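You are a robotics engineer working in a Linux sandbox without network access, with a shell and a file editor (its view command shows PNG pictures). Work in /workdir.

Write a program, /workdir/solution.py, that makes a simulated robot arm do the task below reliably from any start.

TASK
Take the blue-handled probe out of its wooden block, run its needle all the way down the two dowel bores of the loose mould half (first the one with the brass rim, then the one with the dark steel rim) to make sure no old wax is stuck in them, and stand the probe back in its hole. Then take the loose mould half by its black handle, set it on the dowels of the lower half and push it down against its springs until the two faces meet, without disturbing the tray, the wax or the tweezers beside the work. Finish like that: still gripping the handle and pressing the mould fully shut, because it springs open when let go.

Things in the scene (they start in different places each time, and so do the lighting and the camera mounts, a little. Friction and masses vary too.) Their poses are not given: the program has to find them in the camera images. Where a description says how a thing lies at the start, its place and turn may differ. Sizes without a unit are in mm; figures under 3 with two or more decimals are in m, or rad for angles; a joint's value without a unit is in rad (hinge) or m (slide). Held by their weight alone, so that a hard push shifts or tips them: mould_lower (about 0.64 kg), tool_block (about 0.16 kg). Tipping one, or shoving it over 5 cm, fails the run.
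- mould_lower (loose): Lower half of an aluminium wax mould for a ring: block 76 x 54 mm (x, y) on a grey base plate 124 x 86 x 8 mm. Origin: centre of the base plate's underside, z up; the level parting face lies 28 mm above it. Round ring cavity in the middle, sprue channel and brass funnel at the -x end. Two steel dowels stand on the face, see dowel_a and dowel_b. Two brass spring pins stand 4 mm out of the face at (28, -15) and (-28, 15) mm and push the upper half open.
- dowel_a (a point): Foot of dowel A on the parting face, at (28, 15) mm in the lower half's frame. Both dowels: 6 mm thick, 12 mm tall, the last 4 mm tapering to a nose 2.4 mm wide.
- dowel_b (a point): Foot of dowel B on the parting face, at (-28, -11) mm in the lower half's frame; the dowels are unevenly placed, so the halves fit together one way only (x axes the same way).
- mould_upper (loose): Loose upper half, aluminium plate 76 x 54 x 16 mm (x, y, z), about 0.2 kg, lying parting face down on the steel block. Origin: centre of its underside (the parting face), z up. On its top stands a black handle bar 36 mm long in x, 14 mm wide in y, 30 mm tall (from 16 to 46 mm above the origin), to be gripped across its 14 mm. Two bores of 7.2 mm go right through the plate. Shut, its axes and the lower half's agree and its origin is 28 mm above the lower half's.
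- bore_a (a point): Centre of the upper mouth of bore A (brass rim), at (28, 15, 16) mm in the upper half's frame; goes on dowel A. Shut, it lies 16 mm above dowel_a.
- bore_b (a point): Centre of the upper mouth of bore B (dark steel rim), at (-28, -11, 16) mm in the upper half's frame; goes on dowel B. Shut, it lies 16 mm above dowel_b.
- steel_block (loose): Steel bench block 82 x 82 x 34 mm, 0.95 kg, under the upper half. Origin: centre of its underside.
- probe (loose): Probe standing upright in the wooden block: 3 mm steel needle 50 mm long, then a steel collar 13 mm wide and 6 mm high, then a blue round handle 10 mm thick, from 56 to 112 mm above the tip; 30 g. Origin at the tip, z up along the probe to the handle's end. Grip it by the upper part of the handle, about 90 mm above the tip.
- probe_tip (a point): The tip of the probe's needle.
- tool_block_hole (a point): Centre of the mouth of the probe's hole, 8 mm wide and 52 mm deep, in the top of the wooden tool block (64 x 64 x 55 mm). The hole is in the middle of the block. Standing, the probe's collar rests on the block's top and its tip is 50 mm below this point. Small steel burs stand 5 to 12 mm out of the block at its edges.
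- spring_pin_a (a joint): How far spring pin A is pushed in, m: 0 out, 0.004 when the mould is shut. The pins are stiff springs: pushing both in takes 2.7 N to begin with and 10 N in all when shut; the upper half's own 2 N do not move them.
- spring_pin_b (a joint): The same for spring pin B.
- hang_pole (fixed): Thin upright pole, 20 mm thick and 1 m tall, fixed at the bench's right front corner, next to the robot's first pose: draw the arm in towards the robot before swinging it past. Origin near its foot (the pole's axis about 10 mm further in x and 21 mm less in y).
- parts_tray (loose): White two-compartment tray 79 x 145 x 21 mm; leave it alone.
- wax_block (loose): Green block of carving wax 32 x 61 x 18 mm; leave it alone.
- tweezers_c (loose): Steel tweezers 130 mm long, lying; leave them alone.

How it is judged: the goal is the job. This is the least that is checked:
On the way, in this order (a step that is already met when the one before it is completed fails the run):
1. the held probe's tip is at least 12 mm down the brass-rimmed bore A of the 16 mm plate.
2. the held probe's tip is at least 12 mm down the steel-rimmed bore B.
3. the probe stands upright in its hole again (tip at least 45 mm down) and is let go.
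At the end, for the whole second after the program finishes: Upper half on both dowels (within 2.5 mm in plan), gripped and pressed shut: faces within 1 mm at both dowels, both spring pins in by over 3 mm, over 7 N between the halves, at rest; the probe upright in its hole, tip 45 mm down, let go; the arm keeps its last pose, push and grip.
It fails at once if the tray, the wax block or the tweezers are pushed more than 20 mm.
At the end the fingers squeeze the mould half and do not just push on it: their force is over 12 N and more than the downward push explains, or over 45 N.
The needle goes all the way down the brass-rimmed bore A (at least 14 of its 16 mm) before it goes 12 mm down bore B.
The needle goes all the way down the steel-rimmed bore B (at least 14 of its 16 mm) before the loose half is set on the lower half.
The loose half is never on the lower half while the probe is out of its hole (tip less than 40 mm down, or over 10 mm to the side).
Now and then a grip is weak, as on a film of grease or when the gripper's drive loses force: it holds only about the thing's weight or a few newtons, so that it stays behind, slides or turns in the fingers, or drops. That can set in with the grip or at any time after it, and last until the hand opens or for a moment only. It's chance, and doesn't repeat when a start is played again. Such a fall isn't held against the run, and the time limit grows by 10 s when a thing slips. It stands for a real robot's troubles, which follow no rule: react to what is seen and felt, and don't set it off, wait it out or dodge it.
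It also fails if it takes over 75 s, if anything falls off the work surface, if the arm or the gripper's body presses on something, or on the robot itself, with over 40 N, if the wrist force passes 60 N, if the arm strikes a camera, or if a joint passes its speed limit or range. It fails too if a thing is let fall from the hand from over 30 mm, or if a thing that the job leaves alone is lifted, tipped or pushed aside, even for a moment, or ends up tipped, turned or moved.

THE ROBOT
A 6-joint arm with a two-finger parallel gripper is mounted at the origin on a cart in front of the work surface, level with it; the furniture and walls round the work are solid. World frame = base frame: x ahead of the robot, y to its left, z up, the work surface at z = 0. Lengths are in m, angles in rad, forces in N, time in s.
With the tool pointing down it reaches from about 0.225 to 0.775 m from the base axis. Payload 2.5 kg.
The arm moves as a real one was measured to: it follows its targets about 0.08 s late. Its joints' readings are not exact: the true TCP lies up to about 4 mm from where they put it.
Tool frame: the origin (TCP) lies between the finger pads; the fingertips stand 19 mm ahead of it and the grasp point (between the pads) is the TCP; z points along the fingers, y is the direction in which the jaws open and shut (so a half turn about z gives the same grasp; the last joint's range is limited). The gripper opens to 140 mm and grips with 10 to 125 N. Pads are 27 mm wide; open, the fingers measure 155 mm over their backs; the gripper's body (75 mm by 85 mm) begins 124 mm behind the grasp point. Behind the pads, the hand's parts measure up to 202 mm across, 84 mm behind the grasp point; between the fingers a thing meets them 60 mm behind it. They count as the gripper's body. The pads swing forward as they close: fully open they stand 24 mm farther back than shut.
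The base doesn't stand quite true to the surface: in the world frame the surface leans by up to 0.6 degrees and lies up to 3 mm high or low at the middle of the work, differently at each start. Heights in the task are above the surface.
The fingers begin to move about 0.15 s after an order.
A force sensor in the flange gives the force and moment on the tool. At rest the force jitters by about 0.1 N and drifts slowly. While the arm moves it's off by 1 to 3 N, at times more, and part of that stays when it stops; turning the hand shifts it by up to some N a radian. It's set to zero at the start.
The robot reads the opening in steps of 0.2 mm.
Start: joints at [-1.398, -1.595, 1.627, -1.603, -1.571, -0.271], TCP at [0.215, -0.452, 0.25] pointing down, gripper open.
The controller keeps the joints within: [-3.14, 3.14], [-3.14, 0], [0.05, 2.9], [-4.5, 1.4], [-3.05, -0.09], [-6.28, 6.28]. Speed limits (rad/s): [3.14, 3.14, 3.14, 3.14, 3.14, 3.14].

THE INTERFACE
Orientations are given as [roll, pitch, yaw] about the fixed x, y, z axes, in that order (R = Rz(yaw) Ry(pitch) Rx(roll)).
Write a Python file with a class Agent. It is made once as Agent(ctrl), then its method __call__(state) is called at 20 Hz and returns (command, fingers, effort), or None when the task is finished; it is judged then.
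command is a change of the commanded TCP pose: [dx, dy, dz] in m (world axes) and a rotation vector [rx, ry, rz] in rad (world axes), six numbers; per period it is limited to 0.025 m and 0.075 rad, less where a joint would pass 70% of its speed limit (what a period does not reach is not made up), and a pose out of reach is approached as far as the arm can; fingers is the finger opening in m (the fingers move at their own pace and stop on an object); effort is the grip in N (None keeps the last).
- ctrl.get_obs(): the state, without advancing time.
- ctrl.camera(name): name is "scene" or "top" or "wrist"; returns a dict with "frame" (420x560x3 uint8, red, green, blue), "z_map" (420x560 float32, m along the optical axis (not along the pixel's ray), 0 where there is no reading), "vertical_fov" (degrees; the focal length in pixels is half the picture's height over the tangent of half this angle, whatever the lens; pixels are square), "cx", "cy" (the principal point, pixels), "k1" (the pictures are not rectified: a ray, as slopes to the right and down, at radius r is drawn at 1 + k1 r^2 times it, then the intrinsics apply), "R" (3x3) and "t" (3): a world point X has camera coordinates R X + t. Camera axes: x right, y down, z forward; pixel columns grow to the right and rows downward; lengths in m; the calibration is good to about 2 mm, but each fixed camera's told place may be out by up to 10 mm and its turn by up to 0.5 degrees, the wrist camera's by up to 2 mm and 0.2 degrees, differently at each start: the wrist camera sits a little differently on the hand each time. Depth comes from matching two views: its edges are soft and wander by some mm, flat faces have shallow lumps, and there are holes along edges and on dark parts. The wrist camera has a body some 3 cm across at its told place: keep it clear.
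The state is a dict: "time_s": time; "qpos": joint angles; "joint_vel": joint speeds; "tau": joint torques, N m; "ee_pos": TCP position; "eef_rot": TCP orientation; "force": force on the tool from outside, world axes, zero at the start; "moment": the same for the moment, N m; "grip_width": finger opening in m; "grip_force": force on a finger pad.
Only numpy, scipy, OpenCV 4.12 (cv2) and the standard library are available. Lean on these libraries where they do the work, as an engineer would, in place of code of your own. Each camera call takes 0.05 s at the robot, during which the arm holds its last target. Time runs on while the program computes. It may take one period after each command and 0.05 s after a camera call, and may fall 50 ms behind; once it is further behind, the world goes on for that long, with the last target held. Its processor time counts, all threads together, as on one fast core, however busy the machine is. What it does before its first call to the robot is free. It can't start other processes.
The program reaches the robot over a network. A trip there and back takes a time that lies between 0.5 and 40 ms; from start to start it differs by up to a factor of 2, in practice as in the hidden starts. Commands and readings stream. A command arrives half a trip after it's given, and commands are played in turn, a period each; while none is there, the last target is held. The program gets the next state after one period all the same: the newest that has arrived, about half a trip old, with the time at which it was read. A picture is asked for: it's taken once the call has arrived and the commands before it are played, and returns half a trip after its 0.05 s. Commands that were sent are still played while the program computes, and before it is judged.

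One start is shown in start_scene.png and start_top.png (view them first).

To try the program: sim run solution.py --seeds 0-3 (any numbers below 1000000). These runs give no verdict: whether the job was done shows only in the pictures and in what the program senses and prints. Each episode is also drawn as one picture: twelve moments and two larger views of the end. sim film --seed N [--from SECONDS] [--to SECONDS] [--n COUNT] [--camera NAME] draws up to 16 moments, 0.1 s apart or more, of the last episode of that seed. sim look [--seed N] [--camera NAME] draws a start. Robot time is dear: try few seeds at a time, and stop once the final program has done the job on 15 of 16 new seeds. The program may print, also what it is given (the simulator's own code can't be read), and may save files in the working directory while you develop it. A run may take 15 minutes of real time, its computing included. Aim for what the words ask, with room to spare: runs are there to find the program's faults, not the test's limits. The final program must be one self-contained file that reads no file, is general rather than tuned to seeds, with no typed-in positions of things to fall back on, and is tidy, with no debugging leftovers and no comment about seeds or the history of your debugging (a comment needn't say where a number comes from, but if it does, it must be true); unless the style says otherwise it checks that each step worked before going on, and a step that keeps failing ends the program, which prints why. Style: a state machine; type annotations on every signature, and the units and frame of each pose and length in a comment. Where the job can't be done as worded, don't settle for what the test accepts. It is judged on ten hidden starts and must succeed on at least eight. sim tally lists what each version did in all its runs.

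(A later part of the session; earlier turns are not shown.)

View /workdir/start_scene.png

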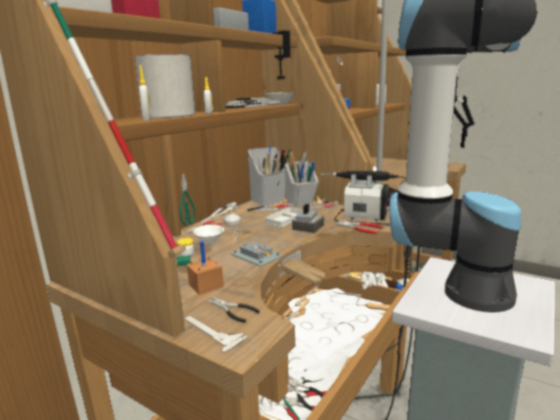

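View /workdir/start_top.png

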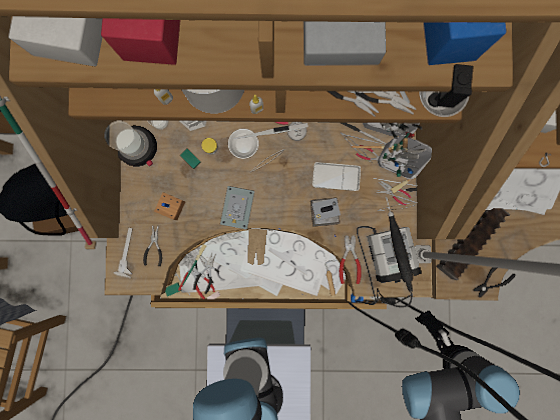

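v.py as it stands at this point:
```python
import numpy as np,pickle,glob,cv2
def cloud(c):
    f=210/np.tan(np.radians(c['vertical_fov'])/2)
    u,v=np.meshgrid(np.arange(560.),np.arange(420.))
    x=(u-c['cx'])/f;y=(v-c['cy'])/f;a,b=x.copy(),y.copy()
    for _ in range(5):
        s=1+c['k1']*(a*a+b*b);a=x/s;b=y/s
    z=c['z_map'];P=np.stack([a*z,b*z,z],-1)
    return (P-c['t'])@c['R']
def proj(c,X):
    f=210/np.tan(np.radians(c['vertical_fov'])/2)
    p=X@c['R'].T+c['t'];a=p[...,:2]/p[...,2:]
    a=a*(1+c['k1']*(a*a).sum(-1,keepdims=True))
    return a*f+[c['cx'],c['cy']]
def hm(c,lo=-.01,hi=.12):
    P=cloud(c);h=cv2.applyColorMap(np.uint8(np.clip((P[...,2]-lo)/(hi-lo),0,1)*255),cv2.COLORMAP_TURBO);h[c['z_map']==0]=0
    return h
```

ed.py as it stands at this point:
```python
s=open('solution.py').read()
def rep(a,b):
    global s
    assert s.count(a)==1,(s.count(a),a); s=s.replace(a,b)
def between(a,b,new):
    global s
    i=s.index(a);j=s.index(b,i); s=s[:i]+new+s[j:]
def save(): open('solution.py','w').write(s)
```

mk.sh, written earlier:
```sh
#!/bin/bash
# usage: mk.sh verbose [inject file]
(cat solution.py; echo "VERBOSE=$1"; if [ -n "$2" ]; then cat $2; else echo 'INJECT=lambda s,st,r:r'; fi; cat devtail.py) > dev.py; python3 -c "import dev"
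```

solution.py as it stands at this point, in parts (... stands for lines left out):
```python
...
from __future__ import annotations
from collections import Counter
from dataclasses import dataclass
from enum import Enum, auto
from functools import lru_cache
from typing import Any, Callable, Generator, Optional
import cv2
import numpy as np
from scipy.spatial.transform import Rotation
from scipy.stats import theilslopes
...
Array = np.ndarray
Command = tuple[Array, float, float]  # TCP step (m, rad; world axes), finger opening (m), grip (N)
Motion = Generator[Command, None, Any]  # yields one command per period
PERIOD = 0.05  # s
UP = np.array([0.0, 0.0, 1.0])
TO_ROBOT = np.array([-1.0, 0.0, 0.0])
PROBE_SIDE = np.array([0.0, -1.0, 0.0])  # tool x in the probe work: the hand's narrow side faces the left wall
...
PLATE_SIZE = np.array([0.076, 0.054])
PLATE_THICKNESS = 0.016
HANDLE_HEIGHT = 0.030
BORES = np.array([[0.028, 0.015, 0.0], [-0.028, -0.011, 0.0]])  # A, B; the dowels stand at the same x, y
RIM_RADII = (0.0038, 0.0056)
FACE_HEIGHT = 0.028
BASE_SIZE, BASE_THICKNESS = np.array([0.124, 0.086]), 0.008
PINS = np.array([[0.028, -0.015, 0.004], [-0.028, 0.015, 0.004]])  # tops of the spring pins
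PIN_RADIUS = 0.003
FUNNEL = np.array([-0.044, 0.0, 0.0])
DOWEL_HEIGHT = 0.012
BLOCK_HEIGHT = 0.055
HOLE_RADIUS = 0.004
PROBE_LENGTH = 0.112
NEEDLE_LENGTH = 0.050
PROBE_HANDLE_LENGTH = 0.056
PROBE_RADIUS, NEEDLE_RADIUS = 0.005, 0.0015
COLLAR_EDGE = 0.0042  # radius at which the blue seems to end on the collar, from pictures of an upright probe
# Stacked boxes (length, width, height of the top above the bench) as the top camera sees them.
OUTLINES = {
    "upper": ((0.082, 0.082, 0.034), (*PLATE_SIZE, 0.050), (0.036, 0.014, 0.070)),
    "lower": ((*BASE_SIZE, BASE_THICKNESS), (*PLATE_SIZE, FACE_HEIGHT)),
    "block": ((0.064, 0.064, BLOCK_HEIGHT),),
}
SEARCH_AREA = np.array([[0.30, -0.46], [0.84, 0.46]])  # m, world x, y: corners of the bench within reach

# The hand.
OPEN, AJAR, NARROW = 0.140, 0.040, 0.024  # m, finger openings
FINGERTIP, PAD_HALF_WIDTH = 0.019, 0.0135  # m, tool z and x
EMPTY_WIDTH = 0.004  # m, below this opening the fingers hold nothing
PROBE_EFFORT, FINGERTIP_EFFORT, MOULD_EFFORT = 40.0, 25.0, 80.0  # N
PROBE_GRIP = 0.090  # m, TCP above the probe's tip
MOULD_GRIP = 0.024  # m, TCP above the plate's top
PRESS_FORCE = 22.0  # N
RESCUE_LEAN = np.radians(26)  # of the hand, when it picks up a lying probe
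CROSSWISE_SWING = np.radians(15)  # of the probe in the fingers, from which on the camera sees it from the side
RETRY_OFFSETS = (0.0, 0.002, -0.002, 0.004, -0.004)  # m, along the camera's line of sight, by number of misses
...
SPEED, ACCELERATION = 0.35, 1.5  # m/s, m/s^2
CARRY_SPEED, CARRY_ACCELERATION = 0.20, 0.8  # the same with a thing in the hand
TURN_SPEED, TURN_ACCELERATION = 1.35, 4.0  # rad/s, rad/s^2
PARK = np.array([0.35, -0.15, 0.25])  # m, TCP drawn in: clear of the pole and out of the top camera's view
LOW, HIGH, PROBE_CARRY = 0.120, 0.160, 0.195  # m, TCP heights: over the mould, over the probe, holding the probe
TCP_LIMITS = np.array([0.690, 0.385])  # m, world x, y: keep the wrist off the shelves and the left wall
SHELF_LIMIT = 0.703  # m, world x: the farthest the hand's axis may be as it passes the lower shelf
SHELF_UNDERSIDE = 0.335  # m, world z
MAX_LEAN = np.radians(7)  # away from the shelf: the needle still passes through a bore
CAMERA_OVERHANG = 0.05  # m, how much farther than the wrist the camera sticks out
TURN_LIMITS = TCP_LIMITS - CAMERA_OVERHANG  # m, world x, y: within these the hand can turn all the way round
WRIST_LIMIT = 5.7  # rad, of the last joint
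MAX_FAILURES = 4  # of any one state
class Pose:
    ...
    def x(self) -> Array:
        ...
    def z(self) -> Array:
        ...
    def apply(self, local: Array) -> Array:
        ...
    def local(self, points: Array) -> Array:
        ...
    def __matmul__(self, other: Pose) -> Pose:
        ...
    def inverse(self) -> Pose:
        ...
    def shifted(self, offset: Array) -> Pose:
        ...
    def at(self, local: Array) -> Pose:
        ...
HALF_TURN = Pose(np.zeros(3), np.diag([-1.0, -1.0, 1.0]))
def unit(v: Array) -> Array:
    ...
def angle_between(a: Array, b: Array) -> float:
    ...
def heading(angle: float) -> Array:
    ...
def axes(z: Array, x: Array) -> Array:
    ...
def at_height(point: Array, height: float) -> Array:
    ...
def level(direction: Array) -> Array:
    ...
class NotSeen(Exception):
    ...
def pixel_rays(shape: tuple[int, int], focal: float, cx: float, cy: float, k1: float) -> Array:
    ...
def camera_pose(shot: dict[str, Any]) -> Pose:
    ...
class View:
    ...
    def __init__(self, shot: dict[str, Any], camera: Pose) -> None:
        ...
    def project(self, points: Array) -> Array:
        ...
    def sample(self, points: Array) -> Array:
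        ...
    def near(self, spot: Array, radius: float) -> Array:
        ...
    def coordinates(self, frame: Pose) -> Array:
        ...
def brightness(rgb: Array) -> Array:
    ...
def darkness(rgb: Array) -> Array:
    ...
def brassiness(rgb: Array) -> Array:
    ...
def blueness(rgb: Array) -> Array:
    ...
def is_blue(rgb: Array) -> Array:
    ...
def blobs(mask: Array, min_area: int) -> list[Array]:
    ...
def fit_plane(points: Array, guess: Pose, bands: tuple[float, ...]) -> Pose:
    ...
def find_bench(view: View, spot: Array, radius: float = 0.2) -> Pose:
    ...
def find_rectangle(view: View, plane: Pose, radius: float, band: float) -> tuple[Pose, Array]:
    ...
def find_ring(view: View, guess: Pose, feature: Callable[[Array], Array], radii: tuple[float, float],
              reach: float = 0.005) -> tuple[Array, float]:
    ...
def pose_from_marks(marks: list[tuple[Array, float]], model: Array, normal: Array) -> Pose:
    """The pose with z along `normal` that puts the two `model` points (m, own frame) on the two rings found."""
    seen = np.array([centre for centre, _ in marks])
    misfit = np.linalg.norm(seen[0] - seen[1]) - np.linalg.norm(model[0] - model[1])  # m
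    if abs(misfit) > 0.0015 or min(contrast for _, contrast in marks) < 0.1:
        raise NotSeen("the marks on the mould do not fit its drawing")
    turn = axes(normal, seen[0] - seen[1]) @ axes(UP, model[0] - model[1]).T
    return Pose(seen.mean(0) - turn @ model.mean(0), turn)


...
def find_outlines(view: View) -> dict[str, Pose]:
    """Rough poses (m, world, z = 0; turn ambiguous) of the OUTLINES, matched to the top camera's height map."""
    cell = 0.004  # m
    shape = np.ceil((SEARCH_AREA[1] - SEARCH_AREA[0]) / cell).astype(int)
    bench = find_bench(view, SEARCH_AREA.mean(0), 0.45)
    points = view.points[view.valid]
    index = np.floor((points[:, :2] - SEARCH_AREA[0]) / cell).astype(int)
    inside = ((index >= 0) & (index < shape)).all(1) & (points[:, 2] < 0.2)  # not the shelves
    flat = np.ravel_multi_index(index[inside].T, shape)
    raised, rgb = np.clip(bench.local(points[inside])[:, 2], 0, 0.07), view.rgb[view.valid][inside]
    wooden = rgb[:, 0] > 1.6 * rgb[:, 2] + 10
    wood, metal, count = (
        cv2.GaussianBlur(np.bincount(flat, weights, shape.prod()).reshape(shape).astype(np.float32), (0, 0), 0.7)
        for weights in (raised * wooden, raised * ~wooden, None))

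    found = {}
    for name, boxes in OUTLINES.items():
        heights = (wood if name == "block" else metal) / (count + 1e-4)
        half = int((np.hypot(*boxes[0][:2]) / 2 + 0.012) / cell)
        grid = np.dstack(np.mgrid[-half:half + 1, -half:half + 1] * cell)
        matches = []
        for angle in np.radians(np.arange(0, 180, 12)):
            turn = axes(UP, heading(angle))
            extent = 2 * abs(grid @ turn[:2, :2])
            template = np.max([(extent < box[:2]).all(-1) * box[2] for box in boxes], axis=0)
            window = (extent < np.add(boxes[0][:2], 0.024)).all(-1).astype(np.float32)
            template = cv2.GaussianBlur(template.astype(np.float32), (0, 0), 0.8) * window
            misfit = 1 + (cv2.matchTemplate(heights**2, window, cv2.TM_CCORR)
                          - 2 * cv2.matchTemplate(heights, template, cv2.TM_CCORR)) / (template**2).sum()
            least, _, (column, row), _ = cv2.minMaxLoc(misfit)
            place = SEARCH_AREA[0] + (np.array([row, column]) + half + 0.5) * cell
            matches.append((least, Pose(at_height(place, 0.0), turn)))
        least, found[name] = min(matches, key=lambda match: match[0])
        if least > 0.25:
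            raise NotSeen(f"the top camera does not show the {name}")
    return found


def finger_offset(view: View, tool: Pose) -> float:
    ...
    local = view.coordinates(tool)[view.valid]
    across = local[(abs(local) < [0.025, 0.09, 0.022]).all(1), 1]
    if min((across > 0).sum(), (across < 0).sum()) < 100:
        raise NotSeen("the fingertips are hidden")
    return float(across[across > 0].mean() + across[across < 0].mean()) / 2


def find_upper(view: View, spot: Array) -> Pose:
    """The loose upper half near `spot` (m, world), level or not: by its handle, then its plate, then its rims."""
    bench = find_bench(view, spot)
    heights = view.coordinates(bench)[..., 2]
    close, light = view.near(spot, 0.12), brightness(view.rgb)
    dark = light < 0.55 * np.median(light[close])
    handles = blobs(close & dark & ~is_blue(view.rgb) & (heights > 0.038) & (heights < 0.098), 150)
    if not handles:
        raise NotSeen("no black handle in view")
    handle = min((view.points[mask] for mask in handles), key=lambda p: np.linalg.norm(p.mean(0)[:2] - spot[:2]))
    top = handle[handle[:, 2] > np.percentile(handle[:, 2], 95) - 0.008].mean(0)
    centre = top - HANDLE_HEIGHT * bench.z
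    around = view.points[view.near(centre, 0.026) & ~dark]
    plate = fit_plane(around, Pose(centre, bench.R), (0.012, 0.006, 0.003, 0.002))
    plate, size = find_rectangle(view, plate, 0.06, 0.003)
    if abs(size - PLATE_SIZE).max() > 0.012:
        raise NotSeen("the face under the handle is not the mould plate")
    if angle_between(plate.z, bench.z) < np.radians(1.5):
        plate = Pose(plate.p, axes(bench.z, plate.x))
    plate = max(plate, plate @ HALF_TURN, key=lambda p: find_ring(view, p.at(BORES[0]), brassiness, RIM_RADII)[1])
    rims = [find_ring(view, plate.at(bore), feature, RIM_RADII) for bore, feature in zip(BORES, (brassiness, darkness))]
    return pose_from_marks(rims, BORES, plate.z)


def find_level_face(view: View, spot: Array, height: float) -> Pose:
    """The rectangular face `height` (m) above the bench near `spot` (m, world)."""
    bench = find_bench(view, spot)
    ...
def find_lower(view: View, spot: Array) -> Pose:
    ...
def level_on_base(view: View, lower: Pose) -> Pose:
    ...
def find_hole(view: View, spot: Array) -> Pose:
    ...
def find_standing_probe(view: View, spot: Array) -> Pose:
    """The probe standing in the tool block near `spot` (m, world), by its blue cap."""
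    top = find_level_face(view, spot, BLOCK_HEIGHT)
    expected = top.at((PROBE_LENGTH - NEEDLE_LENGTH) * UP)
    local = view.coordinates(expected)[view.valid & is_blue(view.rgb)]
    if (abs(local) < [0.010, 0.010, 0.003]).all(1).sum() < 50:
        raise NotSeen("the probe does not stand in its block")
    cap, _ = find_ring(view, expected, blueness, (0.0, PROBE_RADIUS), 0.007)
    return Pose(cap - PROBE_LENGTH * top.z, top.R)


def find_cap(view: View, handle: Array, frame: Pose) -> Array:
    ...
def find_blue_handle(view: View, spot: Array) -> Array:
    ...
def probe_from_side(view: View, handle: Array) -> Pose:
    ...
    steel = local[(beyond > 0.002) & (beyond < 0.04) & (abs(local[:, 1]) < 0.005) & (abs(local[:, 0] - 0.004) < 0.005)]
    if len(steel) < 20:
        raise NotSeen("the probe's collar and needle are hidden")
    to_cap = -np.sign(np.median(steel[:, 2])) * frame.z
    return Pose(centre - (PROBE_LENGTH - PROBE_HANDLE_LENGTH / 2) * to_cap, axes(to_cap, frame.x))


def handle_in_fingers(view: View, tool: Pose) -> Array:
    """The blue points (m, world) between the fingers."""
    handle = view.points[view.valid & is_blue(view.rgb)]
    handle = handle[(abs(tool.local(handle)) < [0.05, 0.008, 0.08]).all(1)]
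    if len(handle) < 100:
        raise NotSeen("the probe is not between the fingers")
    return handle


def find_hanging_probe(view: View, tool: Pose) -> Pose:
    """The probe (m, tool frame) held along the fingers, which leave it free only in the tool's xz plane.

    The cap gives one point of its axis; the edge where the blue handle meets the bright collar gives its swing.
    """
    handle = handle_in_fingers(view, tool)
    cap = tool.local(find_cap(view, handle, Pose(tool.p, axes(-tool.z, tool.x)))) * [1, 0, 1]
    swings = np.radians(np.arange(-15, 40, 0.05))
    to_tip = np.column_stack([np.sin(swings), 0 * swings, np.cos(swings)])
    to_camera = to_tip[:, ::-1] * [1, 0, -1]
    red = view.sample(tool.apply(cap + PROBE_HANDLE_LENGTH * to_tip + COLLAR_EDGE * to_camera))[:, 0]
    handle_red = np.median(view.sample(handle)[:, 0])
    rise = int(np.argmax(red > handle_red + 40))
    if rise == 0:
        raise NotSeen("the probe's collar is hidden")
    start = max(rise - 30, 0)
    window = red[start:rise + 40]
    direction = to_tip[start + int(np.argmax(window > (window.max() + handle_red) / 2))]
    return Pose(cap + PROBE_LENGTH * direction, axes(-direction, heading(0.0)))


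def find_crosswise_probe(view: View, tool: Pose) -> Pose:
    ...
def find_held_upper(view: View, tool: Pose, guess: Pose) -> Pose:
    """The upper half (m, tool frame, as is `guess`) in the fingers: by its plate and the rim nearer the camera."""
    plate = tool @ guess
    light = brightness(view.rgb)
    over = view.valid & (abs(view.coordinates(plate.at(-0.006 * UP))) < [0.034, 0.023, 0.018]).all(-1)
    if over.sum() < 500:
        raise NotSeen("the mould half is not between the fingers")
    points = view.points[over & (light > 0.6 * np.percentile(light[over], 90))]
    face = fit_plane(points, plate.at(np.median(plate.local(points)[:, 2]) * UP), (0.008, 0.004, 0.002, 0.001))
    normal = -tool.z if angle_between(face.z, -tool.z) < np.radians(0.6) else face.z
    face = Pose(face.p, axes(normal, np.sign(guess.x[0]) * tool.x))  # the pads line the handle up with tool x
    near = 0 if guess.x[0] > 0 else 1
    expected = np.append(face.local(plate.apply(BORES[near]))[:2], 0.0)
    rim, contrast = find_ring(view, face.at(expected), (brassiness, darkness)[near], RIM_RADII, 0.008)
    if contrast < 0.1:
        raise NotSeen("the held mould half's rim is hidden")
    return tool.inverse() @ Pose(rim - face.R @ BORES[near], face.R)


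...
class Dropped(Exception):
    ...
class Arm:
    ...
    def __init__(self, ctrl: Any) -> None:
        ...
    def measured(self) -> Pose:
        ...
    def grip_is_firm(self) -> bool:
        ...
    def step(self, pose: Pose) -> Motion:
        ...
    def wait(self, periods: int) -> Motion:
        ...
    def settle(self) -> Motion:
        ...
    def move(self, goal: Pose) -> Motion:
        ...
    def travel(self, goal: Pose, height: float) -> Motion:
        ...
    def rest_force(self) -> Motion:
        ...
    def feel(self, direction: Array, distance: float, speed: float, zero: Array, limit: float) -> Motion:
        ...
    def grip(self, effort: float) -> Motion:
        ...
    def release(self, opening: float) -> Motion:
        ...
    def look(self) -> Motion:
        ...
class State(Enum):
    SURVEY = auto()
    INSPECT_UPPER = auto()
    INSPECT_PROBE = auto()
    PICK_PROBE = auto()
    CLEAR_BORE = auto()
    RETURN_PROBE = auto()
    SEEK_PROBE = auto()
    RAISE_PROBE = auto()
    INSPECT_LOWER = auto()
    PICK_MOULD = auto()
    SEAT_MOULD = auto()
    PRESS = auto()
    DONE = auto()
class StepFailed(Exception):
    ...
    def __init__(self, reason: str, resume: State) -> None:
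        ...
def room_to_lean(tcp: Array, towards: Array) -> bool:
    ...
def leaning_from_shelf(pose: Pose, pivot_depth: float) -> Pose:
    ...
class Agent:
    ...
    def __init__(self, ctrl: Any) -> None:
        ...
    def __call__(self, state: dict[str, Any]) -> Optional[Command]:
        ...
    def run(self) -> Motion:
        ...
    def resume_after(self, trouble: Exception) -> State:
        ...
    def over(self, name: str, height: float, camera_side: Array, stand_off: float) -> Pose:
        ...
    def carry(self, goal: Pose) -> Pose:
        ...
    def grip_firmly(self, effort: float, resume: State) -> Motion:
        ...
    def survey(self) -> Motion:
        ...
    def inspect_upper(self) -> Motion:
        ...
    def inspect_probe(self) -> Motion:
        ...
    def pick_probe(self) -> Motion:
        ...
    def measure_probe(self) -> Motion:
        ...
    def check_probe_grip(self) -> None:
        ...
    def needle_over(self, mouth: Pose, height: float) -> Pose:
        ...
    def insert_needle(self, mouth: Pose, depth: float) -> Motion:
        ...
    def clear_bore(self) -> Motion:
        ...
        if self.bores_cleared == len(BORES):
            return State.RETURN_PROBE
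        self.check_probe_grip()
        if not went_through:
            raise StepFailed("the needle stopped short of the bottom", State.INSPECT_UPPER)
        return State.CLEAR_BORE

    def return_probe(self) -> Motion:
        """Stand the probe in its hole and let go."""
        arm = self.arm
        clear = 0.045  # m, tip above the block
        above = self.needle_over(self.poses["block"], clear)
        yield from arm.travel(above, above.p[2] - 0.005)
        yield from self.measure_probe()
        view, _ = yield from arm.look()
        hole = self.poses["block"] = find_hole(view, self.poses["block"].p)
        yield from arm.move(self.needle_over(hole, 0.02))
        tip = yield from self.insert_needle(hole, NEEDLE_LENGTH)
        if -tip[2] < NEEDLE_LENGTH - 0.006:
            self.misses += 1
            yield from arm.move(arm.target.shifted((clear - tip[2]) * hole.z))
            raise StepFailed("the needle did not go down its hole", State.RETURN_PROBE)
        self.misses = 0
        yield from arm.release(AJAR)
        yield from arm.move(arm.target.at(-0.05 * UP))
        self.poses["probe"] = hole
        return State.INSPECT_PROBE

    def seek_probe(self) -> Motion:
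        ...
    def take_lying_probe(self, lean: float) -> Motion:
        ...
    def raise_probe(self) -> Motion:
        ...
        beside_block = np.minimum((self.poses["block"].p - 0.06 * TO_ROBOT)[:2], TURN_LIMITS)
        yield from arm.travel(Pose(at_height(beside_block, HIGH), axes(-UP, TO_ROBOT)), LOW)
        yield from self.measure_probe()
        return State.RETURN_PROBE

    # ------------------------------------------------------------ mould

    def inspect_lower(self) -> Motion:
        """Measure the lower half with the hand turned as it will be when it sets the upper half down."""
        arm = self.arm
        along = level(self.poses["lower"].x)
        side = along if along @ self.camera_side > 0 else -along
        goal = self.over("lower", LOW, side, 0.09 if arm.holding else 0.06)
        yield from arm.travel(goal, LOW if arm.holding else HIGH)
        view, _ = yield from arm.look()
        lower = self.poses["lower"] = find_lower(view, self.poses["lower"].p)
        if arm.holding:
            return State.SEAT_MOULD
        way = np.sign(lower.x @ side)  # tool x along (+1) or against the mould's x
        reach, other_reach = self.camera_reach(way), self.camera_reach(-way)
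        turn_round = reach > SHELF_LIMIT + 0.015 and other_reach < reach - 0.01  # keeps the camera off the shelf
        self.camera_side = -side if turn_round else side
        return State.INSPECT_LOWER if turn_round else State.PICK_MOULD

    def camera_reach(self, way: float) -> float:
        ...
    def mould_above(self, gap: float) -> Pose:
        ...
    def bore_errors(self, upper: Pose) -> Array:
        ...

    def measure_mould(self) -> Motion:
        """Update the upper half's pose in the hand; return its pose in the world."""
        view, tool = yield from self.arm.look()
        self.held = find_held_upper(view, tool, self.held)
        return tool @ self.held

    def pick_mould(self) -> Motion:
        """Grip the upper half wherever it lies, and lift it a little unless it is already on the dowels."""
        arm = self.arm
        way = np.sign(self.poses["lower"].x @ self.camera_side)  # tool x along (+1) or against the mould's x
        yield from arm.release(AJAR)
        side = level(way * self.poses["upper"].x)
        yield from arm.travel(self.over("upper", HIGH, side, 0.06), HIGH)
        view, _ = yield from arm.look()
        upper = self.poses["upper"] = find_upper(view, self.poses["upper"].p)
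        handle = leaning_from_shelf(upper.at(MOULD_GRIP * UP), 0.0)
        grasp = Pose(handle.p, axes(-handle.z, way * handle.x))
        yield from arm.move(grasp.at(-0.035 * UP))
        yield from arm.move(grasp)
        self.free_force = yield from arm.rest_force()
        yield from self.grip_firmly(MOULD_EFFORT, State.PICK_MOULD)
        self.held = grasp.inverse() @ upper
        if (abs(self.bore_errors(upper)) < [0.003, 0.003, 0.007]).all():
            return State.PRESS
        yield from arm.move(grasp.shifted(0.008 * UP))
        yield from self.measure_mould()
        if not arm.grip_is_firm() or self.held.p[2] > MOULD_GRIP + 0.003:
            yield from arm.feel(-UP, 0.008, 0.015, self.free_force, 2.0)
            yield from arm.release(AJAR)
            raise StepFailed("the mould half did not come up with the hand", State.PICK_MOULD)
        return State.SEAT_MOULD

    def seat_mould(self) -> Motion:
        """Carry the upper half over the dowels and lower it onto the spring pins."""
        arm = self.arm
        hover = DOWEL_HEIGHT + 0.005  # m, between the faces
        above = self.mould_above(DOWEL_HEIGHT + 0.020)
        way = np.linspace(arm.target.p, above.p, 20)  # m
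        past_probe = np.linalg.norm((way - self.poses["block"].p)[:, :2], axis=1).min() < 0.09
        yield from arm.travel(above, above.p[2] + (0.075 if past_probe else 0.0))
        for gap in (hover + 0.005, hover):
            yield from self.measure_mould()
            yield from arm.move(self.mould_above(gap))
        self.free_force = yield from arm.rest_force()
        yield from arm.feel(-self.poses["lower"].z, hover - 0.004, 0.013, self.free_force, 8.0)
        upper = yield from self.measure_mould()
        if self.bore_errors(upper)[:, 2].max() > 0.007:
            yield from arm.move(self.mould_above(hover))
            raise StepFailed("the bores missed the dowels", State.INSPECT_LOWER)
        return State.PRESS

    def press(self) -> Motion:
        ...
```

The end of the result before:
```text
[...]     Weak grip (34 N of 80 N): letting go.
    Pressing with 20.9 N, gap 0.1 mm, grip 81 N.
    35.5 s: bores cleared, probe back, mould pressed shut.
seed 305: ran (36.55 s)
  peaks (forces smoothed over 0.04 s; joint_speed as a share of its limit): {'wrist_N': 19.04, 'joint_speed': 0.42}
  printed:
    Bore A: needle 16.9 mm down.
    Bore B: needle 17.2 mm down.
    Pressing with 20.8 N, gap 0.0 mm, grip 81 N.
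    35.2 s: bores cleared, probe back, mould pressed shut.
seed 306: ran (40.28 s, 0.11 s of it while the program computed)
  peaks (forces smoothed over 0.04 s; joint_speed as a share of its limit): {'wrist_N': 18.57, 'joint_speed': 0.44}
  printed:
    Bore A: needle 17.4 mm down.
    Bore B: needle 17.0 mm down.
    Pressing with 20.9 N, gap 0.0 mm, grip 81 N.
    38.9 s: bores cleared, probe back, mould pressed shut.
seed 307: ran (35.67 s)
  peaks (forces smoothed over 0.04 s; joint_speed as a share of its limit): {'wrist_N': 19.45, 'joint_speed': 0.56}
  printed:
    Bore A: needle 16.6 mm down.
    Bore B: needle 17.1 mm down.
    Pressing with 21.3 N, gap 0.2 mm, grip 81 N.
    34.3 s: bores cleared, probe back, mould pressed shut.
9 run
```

```bash
cd /workdir; ./mk.sh 0; sim run dev.py --seeds 301,302 | grep d/run; python3 - <<'E'
from v import *
import os
ims=[]
for f in sorted(glob.glob('d/run*'),key=os.path.getmtime)[-2:]:
    D=pickle.load(open(f,'rb'));print(f,[(s[0],s[1]) for s in D['shots']])
    row=[]
    for k in(2,4):
        c=D['shots'][k][3];row+=[c['frame'][60:300,180:400,::-1],hm(c,0,.13)[60:300,180:400]]
    ims.append(np.hstack(row))
cv2.imwrite('a.png',cv2.resize(np.vstack(ims),None,fx=2.2,fy=2.2,interpolation=cv2.INTER_CUBIC))
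E
```

View /workdir/a.png

```text
    d/run_-102_29313.pkl
    d/run_-134_29433.pkl
d/run_-102_29313.pkl [(0, ''), (0.0583, 'survey'), (2.875, 'inspect_upper'), (2.875, 'inspect_upper'), (3.75, 'inspect_probe'), (4.5667, 'seek_probe'), (5.3833, 'seek_probe'), (6.2417, 'inspect_probe'), (7.4083, 'seek_probe'), (8.325, 'inspect_probe'), (9.5333, 'seek_probe'), (10.45, 'inspect_probe'), (11.6167, 'seek_probe'), (12.4833, 'inspect_probe')]
Traceback (most recent call last):
  File "<stdin>", line 5, in <module>
_pickle.UnpicklingError: pickle data was truncated
```

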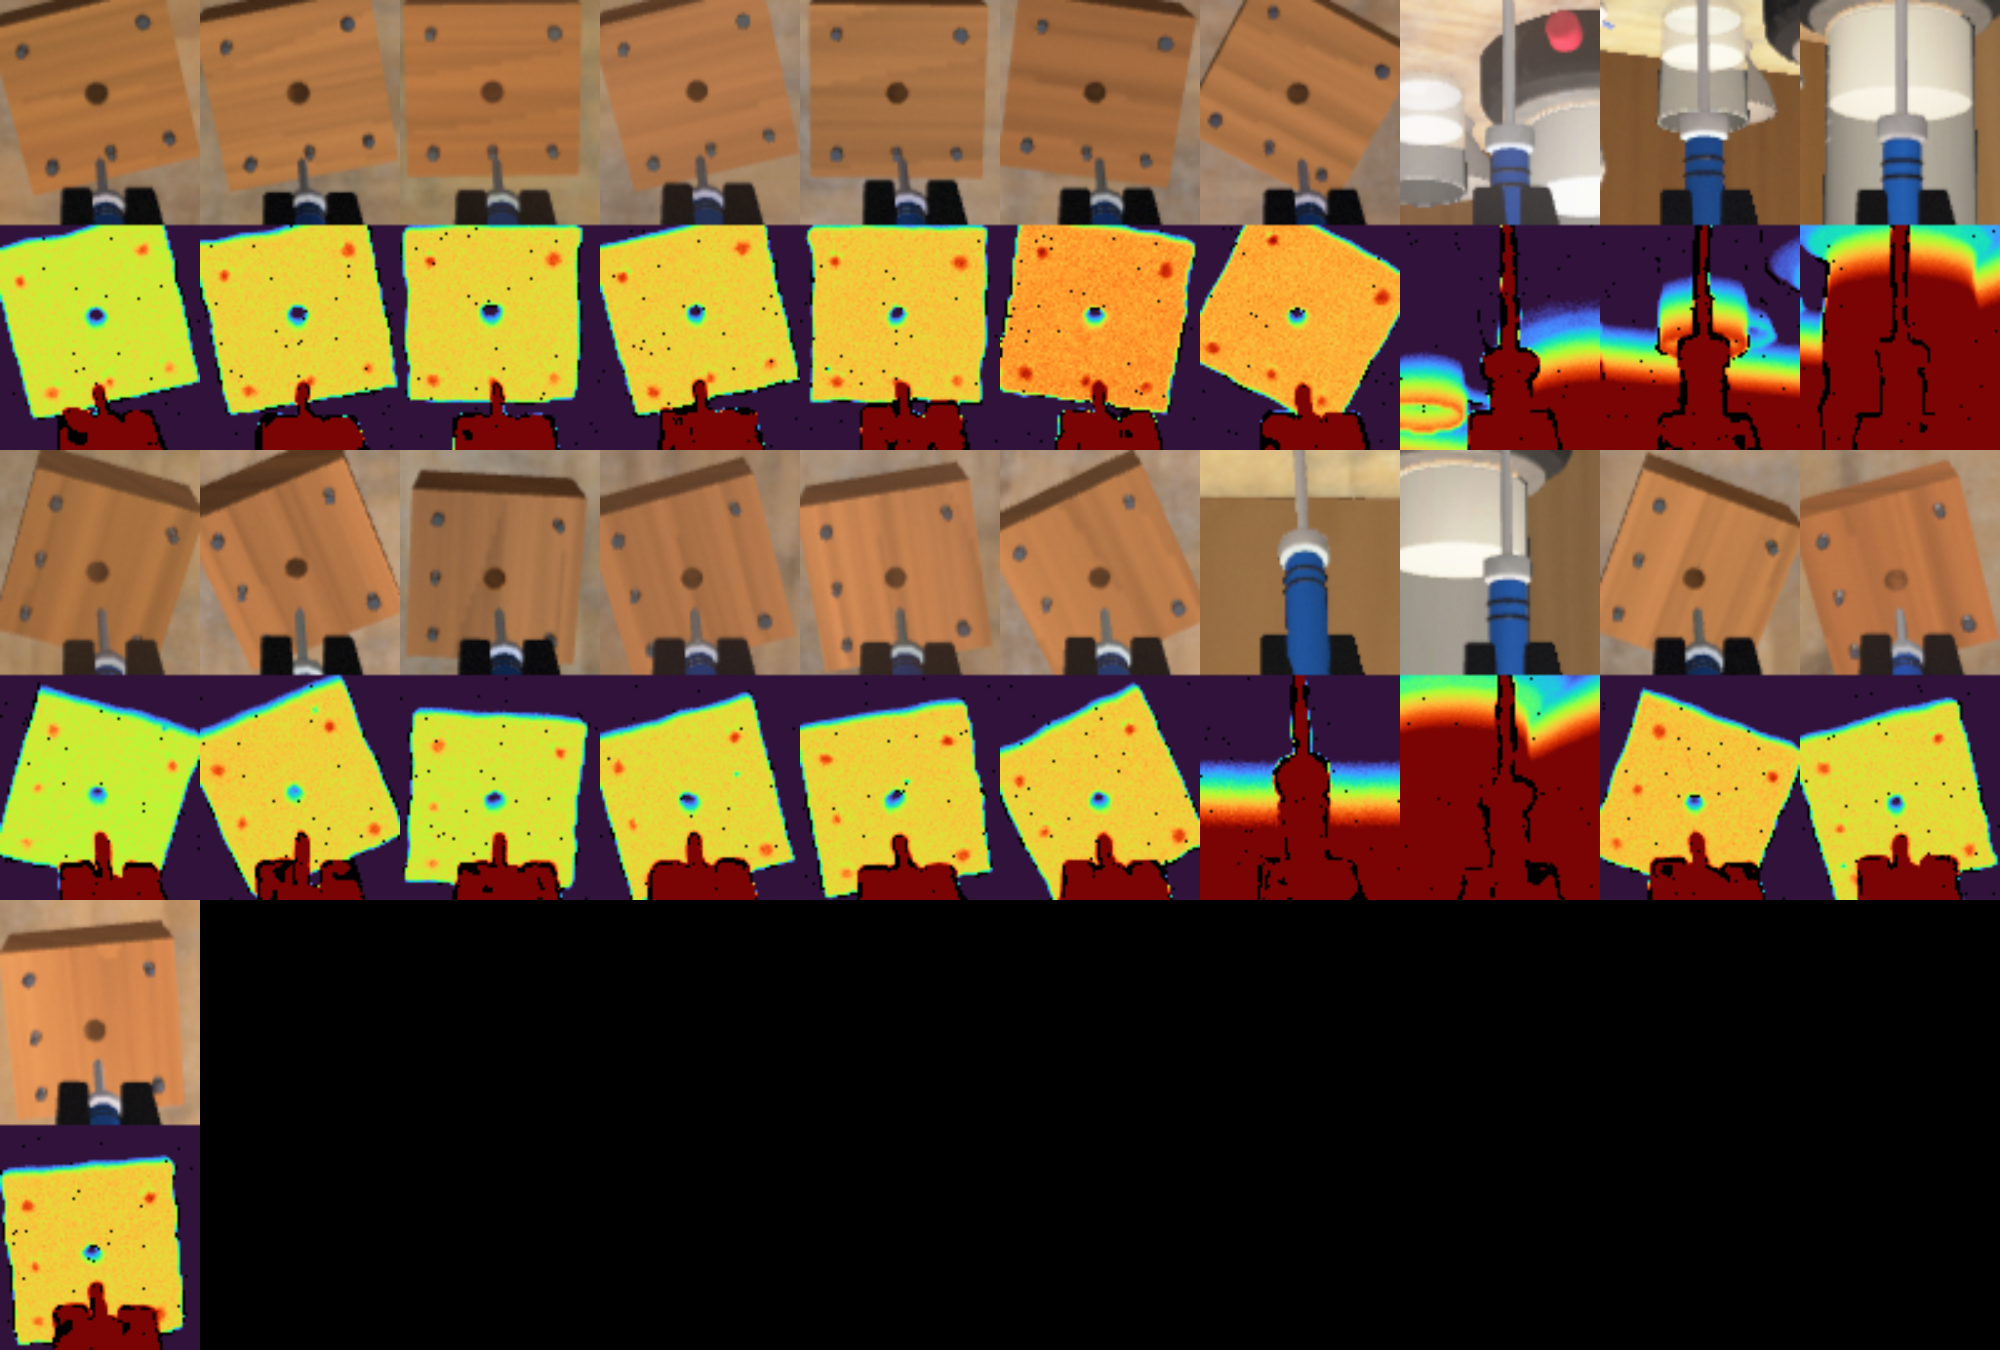

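```bash
cd /workdir; df -h . | tail -1; du -sh d pics; ls -lat d | head -8; python3 -c "import solution; print('ok')"
```

```text
/dev/vda        252G  3.6G   78G   5% /
1.2G	d
52M	pics
total 1160004
-rw-r--r-- 1 agent agent 67108864 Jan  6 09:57 run_-134_29433.pkl
drwxr-xr-x 2 agent agent     4096 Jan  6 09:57 .
-rw-r--r-- 1 agent agent 23193047 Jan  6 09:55 run_-102_29313.pkl
drwxr-xr-x 4 agent agent     4096 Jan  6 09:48 ..
-rw-r--r-- 1 agent agent 43233064 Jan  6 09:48 run_-278_28884.pkl
-rw-r--r-- 1 agent agent 39743051 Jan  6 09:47 run_-18_28841.pkl
-rw-r--r-- 1 agent agent 61641494 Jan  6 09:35 run_-134_28110.pkl
ok
```

```bash
cd /workdir; rm d/run_-134_29433.pkl; cat > inj4.py <<'E'
INJECT=lambda s,st,r: None if (s.cc.t>8 or s.cc.tag=='clear_bore') else r
E
./mk.sh 0 inj4.py; sim run dev.py --seeds 302 | grep -v drawn; python3 - <<'E'
from v import *
import os
ims=[]
for f in sorted(glob.glob('d/run*'),key=os.path.getmtime)[-2:]:
    D=pickle.load(open(f,'rb'));print(f,[(s[0],s[1]) for s in D['shots']][:7])
    row=[]
    for k in(2,4):
        c=D['shots'][k][3];row+=[c['frame'][60:300,180:400,::-1],hm(c,0,.13)[60:300,180:400]]
    ims.append(np.hstack(row))
cv2.imwrite('b.png',cv2.resize(np.vstack(ims),None,fx=2.2,fy=2.2,interpolation=cv2.INTER_CUBIC))
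E
```

View /workdir/b.png

```text
seed 302: ran (5.85 s, 0.07 s of it while the program computed)
  peaks (forces smoothed over 0.04 s; joint_speed as a share of its limit): {'wrist_N': 2.14, 'joint_speed': 0.42}
  printed:
    2.9 s, INSPECT_UPPER: the face under the handle is not the mould plate
    3.2 s, INSPECT_UPPER: no flat face at the expected height
    3.7 s, INSPECT_UPPER: the face under the handle is not the mould plate
    4.2 s, INSPECT_UPPER: no flat face at the expected height
    4.4 s, INSPECT_UPPER: the face under the handle is not the mould plate
    Giving up: INSPECT_UPPER keeps failing.
     survey@0.1 inspect_upper@1.4 inspect_upper@2.9 inspect_upper@3.2 inspect_upper@3.7 inspect_upper@4.2
    d/run_-138_29999.pkl
1 run
d/run_-102_29313.pkl [(0, ''), (0.0583, 'survey'), (2.875, 'inspect_upper'), (2.875, 'inspect_upper'), (3.75, 'inspect_probe'), (4.5667, 'seek_probe'), (5.3833, 'seek_probe')]
d/run_-138_29999.pkl [(0, ''), (0.0583, 'survey'), (2.9333, 'inspect_upper'), (2.9333, 'inspect_upper'), (3.1583, 'inspect_upper'), (3.1583, 'inspect_upper'), (3.6833, 'inspect_upper')]
```

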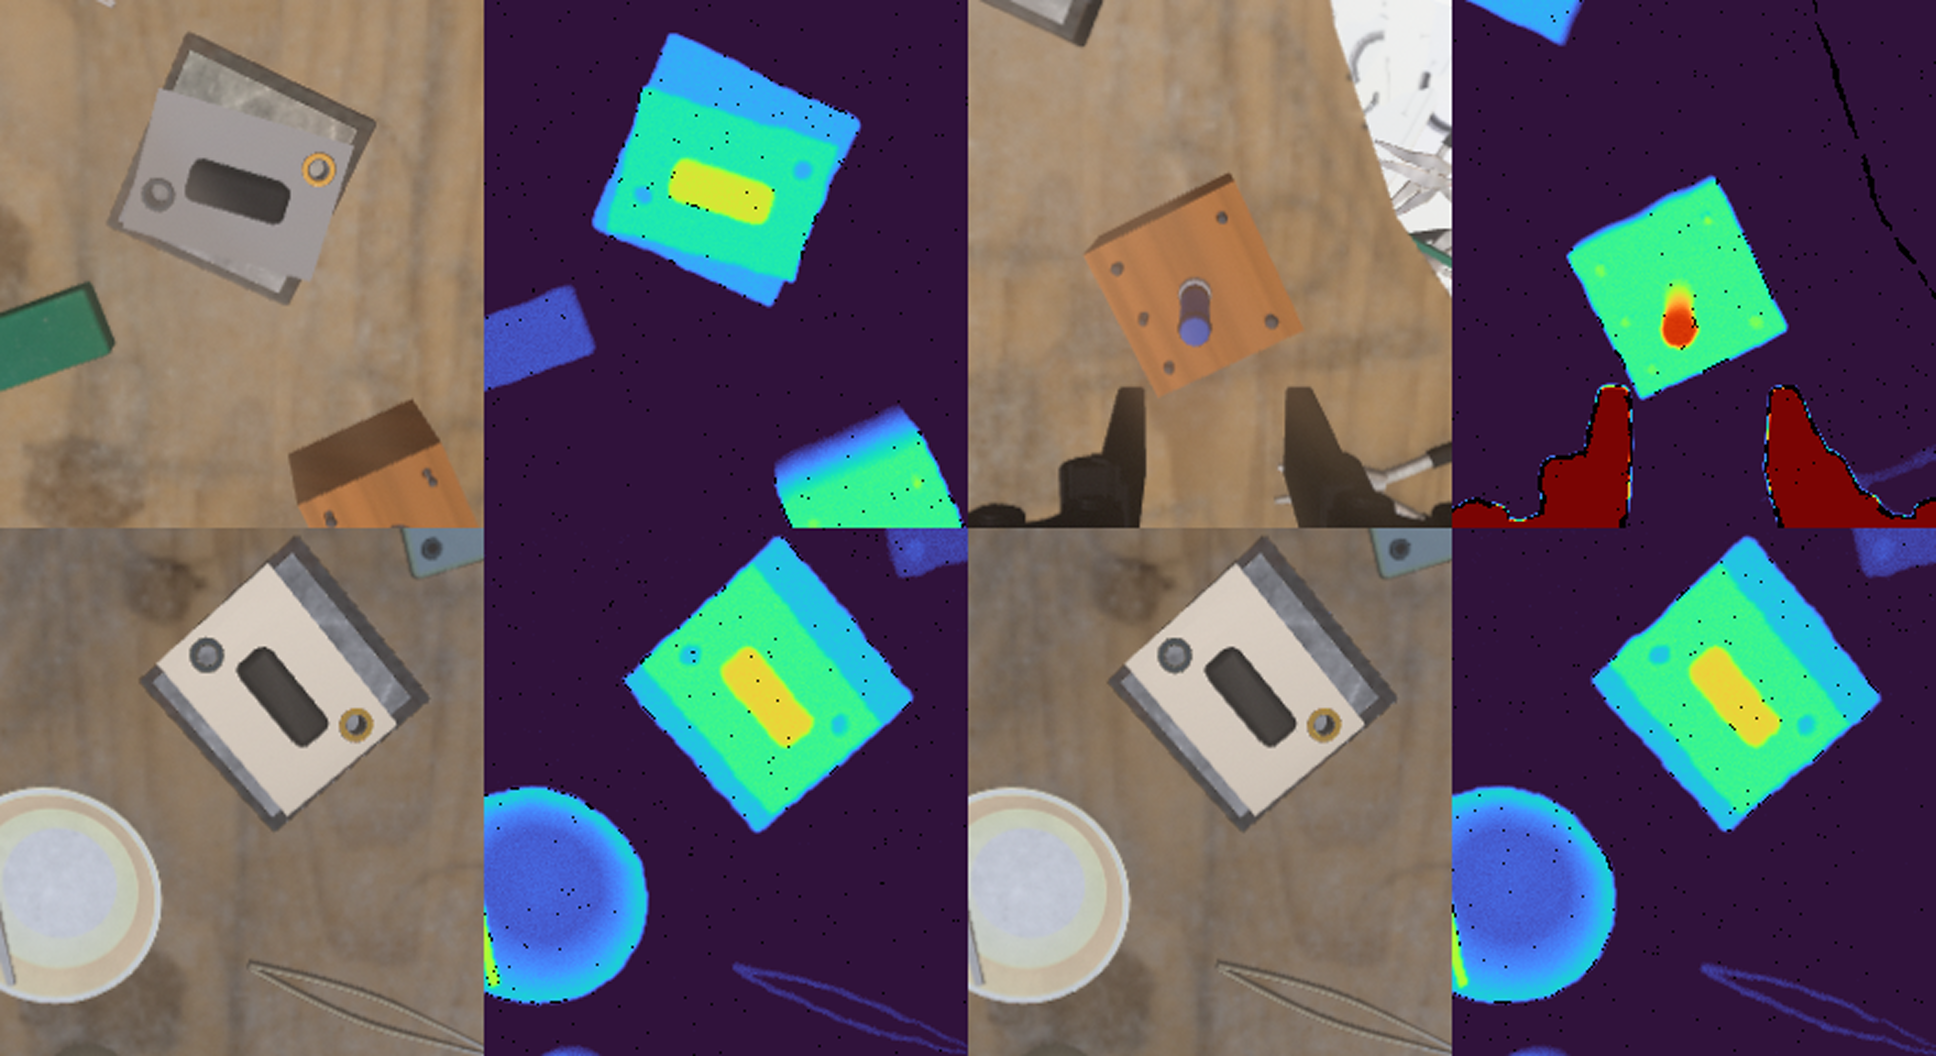

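```bash
cd /workdir; cp solution.py prev.py; python3 - <<'E'
from ed import *
between("def find_upper(","    plate, size = find_rectangle(view, plate, 0.06",'''def find_upper(view: View, spot: Array) -> Pose:
    """The loose upper half near `spot` (m, world): tries the narrow upstanding things there as its handle."""
    bench = find_bench(view, spot)
    heights = cv2.morphologyEx(view.coordinates(bench)[..., 2] * view.valid, cv2.MORPH_CLOSE, np.ones((5, 5)))
    relief = cv2.morphologyEx(heights, cv2.MORPH_TOPHAT, np.ones((37, 37)))  # m; wider than the handle, in pixels
    masks = blobs(view.near(spot, 0.12) & (relief > 0.02) & (heights > 0.038) & (heights < 0.098), 250)
    handles = sorted((view.points[mask] for mask in masks), key=lambda p: np.linalg.norm((p.mean(0) - spot)[:2]))
    trouble = NotSeen("no handle in view")
    for handle in handles[:4]:
        try:
            return upper_under_handle(view, handle, bench)
        except NotSeen as reason:
            trouble = reason
    raise trouble


def upper_under_handle(view: View, handle: Array, bench: Pose) -> Pose:
    """The upper half, level or not, given its handle's points (m, world): by its plate, then by its rims."""
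    top = handle[handle[:, 2] > np.percentile(handle[:, 2], 95) - 0.008].mean(0)
    centre = top - HANDLE_HEIGHT * bench.z
    plate = fit_plane(view.points[view.near(centre, 0.026)], Pose(centre, bench.R), (0.012, 0.006, 0.003, 0.002))
''')
rep('''    local = view.coordinates(expected)[view.valid & is_blue(view.rgb)]''','''    local = view.coordinates(expected)[view.valid]''')
rep("in the tool block near `spot` (m, world), by its blue cap.","in the tool block near `spot` (m, world), by its cap.")
between("def handle_in_fingers(","def find_hanging_probe",'''def handle_in_fingers(view: View, tool: Pose) -> Array:
    """The points (m, world) of the bluest thing between the fingers; haze on the lens can make it pale."""
    between = view.valid & (abs(view.coordinates(tool)) < [0.05, 0.008, 0.065]).all(-1)
    blue = view.rgb[between, 2] - view.rgb[between, 1]
    handle = view.points[between][blue > max(8.0, 0.25 * blue.max(initial=0.0))]
    if len(handle) < 100:
        raise NotSeen("the probe is not between the fingers")
    return handle


''')
between("    handle_red = np.median","    return Pose(cap + PROBE_LENGTH * direction",'''    span = 45  # samples: about three pixels
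    rises = np.flatnonzero(red[span:] - red[:-span] > 30)
    if not len(rises):
        raise NotSeen("the probe's collar is hidden")
    edge = red[rises[0]:rises[0] + 2 * span]
    direction = to_tip[rises[0] + int(np.argmax(edge > (edge[0] + edge.max()) / 2))]
''')
rep("min(contrast for _, contrast in marks) < 0.1","min(contrast for _, contrast in marks) < MIN_CONTRAST")
rep('''    if contrast < 0.1:
        raise NotSeen("the held''','''    if contrast < MIN_CONTRAST:
        raise NotSeen("the held''')
rep("SEARCH_AREA =","MIN_CONTRAST = 0.04  # of a rim or a pin, as find_ring gives it\nSEARCH_AREA =")
rep("if least > 0.25:","if least > 0.4:")
save()
E
cat > t9.py <<'E'
import solution as S, prev as O
from solution import *
import pickle,glob,os,time,collections
np.set_printoptions(precision=2,suppress=True,linewidth=190)
rng=np.random.default_rng(0)
def veil(c,px,a):
    f=c['frame'].astype('f4');u,v=np.meshgrid(np.arange(560),np.arange(420));px=px+rng.normal(0,22,2)
    w=np.exp(-((u-px[0])**2+(v-px[1])**2)/2/50**2)[...,None].astype('f4')
    f=f*(1-w*.6)+cv2.GaussianBlur(f,(0,0),1.0)*w*.6
    return dict(c,frame=np.uint8(f*(1-a*w)+a*w*np.array([160,125,95])))
R=collections.defaultdict(list);F=collections.Counter();TT=collections.defaultdict(float)
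for f in sorted(glob.glob('d/run*'),key=os.path.getmtime):
    if '27323' in f: continue
    D=pickle.load(open(f,'rb'));c=[s[3] for s in D['shots'] if s[2]=='top'][0];P=find_outlines(View(c,camera_pose(c)));cnt=collections.Counter()
    for t,tag,n,c in D['shots'][2:]:
        cnt[tag]+=1
        T=camera_pose(c)@Pose(*D['mount']).inverse();cam=camera_pose(c).shifted(-D['err']*T.R[:,1])
        far=np.sign(T.x@Pose(*D['poses']['lower']).x)
        if tag=='pick_mould' and T.p[2]<.115: continue
        fn={'inspect_upper':lambda M,v:M.find_upper(v,P['upper'].p),'pick_mould':lambda M,v:M.find_upper(v,at_height(T.p+.05*T.x,0)),'inspect_lower':lambda M,v:M.find_lower(v,P['lower'].p),
            'inspect_probe':lambda M,v:M.find_standing_probe(v,P['block'].p),'clear_bore':lambda M,v:T@M.find_hanging_probe(v,T),'return_probe':lambda M,v:T@M.find_hanging_probe(v,T),
            'seat_mould':lambda M,v:T@M.find_held_upper(v,T,Pose(UP*.024,axes(-UP,-far*TO_ROBOT)))}.get(tag)
        if fn is None or cnt[tag]>(3 if tag in('clear_bore','pick_mould','return_probe') else 1) or (tag=='return_probe' and (T.z[2]>-.98 or '14_' in f)): continue
        try: t0=time.time();r=fn(S,View(c,cam));TT[tag]=max(TT[tag],time.time()-t0)
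        except NotSeen as e: print('FAIL',f,t,tag,e);continue
        try: R[tag,'vs old'].append((r.p-fn(O,O.View(c,cam)).p)@T.R*1e3)
        except O.NotSeen: print('old failed, new ok',f,tag)
        px=View(c,cam).project(r.p+(.07*UP if 'probe' in tag or 'bore' in tag else 0))
        try: R[tag,'haze'].append((fn(S,View(veil(c,px,.55),cam)).p-r.p)@T.R*1e3)
        except NotSeen as e: F[tag,str(e),f[6:10]]+=1
for k,v in sorted(R.items()): v=np.array(v);print(k,len(v),'mean',v.mean(0),'p90',np.percentile(abs(v),90,axis=0),'max',abs(v).max(0))
print(F,dict(TT))
E
python3 t9.py
```

```text
old failed, new ok d/run_-102_29313.pkl inspect_probe
old failed, new ok d/run_-138_29999.pkl inspect_upper
('clear_bore', 'haze') 63 mean [ 0.05  0.   -0.64] p90 [0.2  0.   0.83] max [ 1.79  0.   10.01]
('clear_bore', 'vs old') 63 mean [ 0.04 -0.    0.05] p90 [0.15 0.   0.11] max [0.17 0.   0.25]
('inspect_lower', 'haze') 19 mean [-0.01  0.    0.  ] p90 [0.05 0.04 0.  ] max [0.06 0.09 0.  ]
('inspect_lower', 'vs old') 19 mean [0. 0. 0.] p90 [0. 0. 0.] max [0. 0. 0.]
('inspect_probe', 'haze') 16 mean [-0.05  0.02  0.  ] p90 [0.09 0.07 0.  ] max [0.1  0.08 0.  ]
('inspect_probe', 'vs old') 15 mean [0. 0. 0.] p90 [0. 0. 0.] max [0. 0. 0.]
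('inspect_upper', 'haze') 24 mean [ 0.02 -0.01  0.  ] p90 [0.09 0.08 0.  ] max [0.14 0.15 0.  ]
('inspect_upper', 'vs old') 23 mean [-0. -0. -0.] p90 [0.   0.02 0.  ] max [0.03 0.03 0.01]
('pick_mould', 'haze') 20 mean [0.01 0.   0.  ] p90 [0.08 0.08 0.  ] max [0.15 0.11 0.01]
('pick_mould', 'vs old') 20 mean [-0. -0.  0.] p90 [0.01 0.01 0.  ] max [0.02 0.03 0.01]
('return_probe', 'haze') 48 mean [ 0.38  0.   -0.45] p90 [0.51 0.   0.63] max [ 7.74  0.   10.69]
('return_probe', 'vs old') 48 mean [-0.28 -0.    0.02] p90 [0.19 0.   0.09] max [7.52 0.   0.34]
('seat_mould', 'haze') 18 mean [ 0.13 -0.04 -0.01] p90 [0.18 0.13 0.02] max [0.26 0.19 0.03]
('seat_mould', 'vs old') 18 mean [0. 0. 0.] p90 [0. 0. 0.] max [0. 0. 0.]
Counter() {'inspect_upper': 0.12334489822387695, 'clear_bore': 0.037760257720947266, 'return_probe': 0.03310108184814453, 'inspect_lower': 0.06864547729492188, 'pick_mould': 0.13834619522094727, 'seat_mould': 0.03499960899353027, 'inspect_probe': 0.06920456886291504}
```

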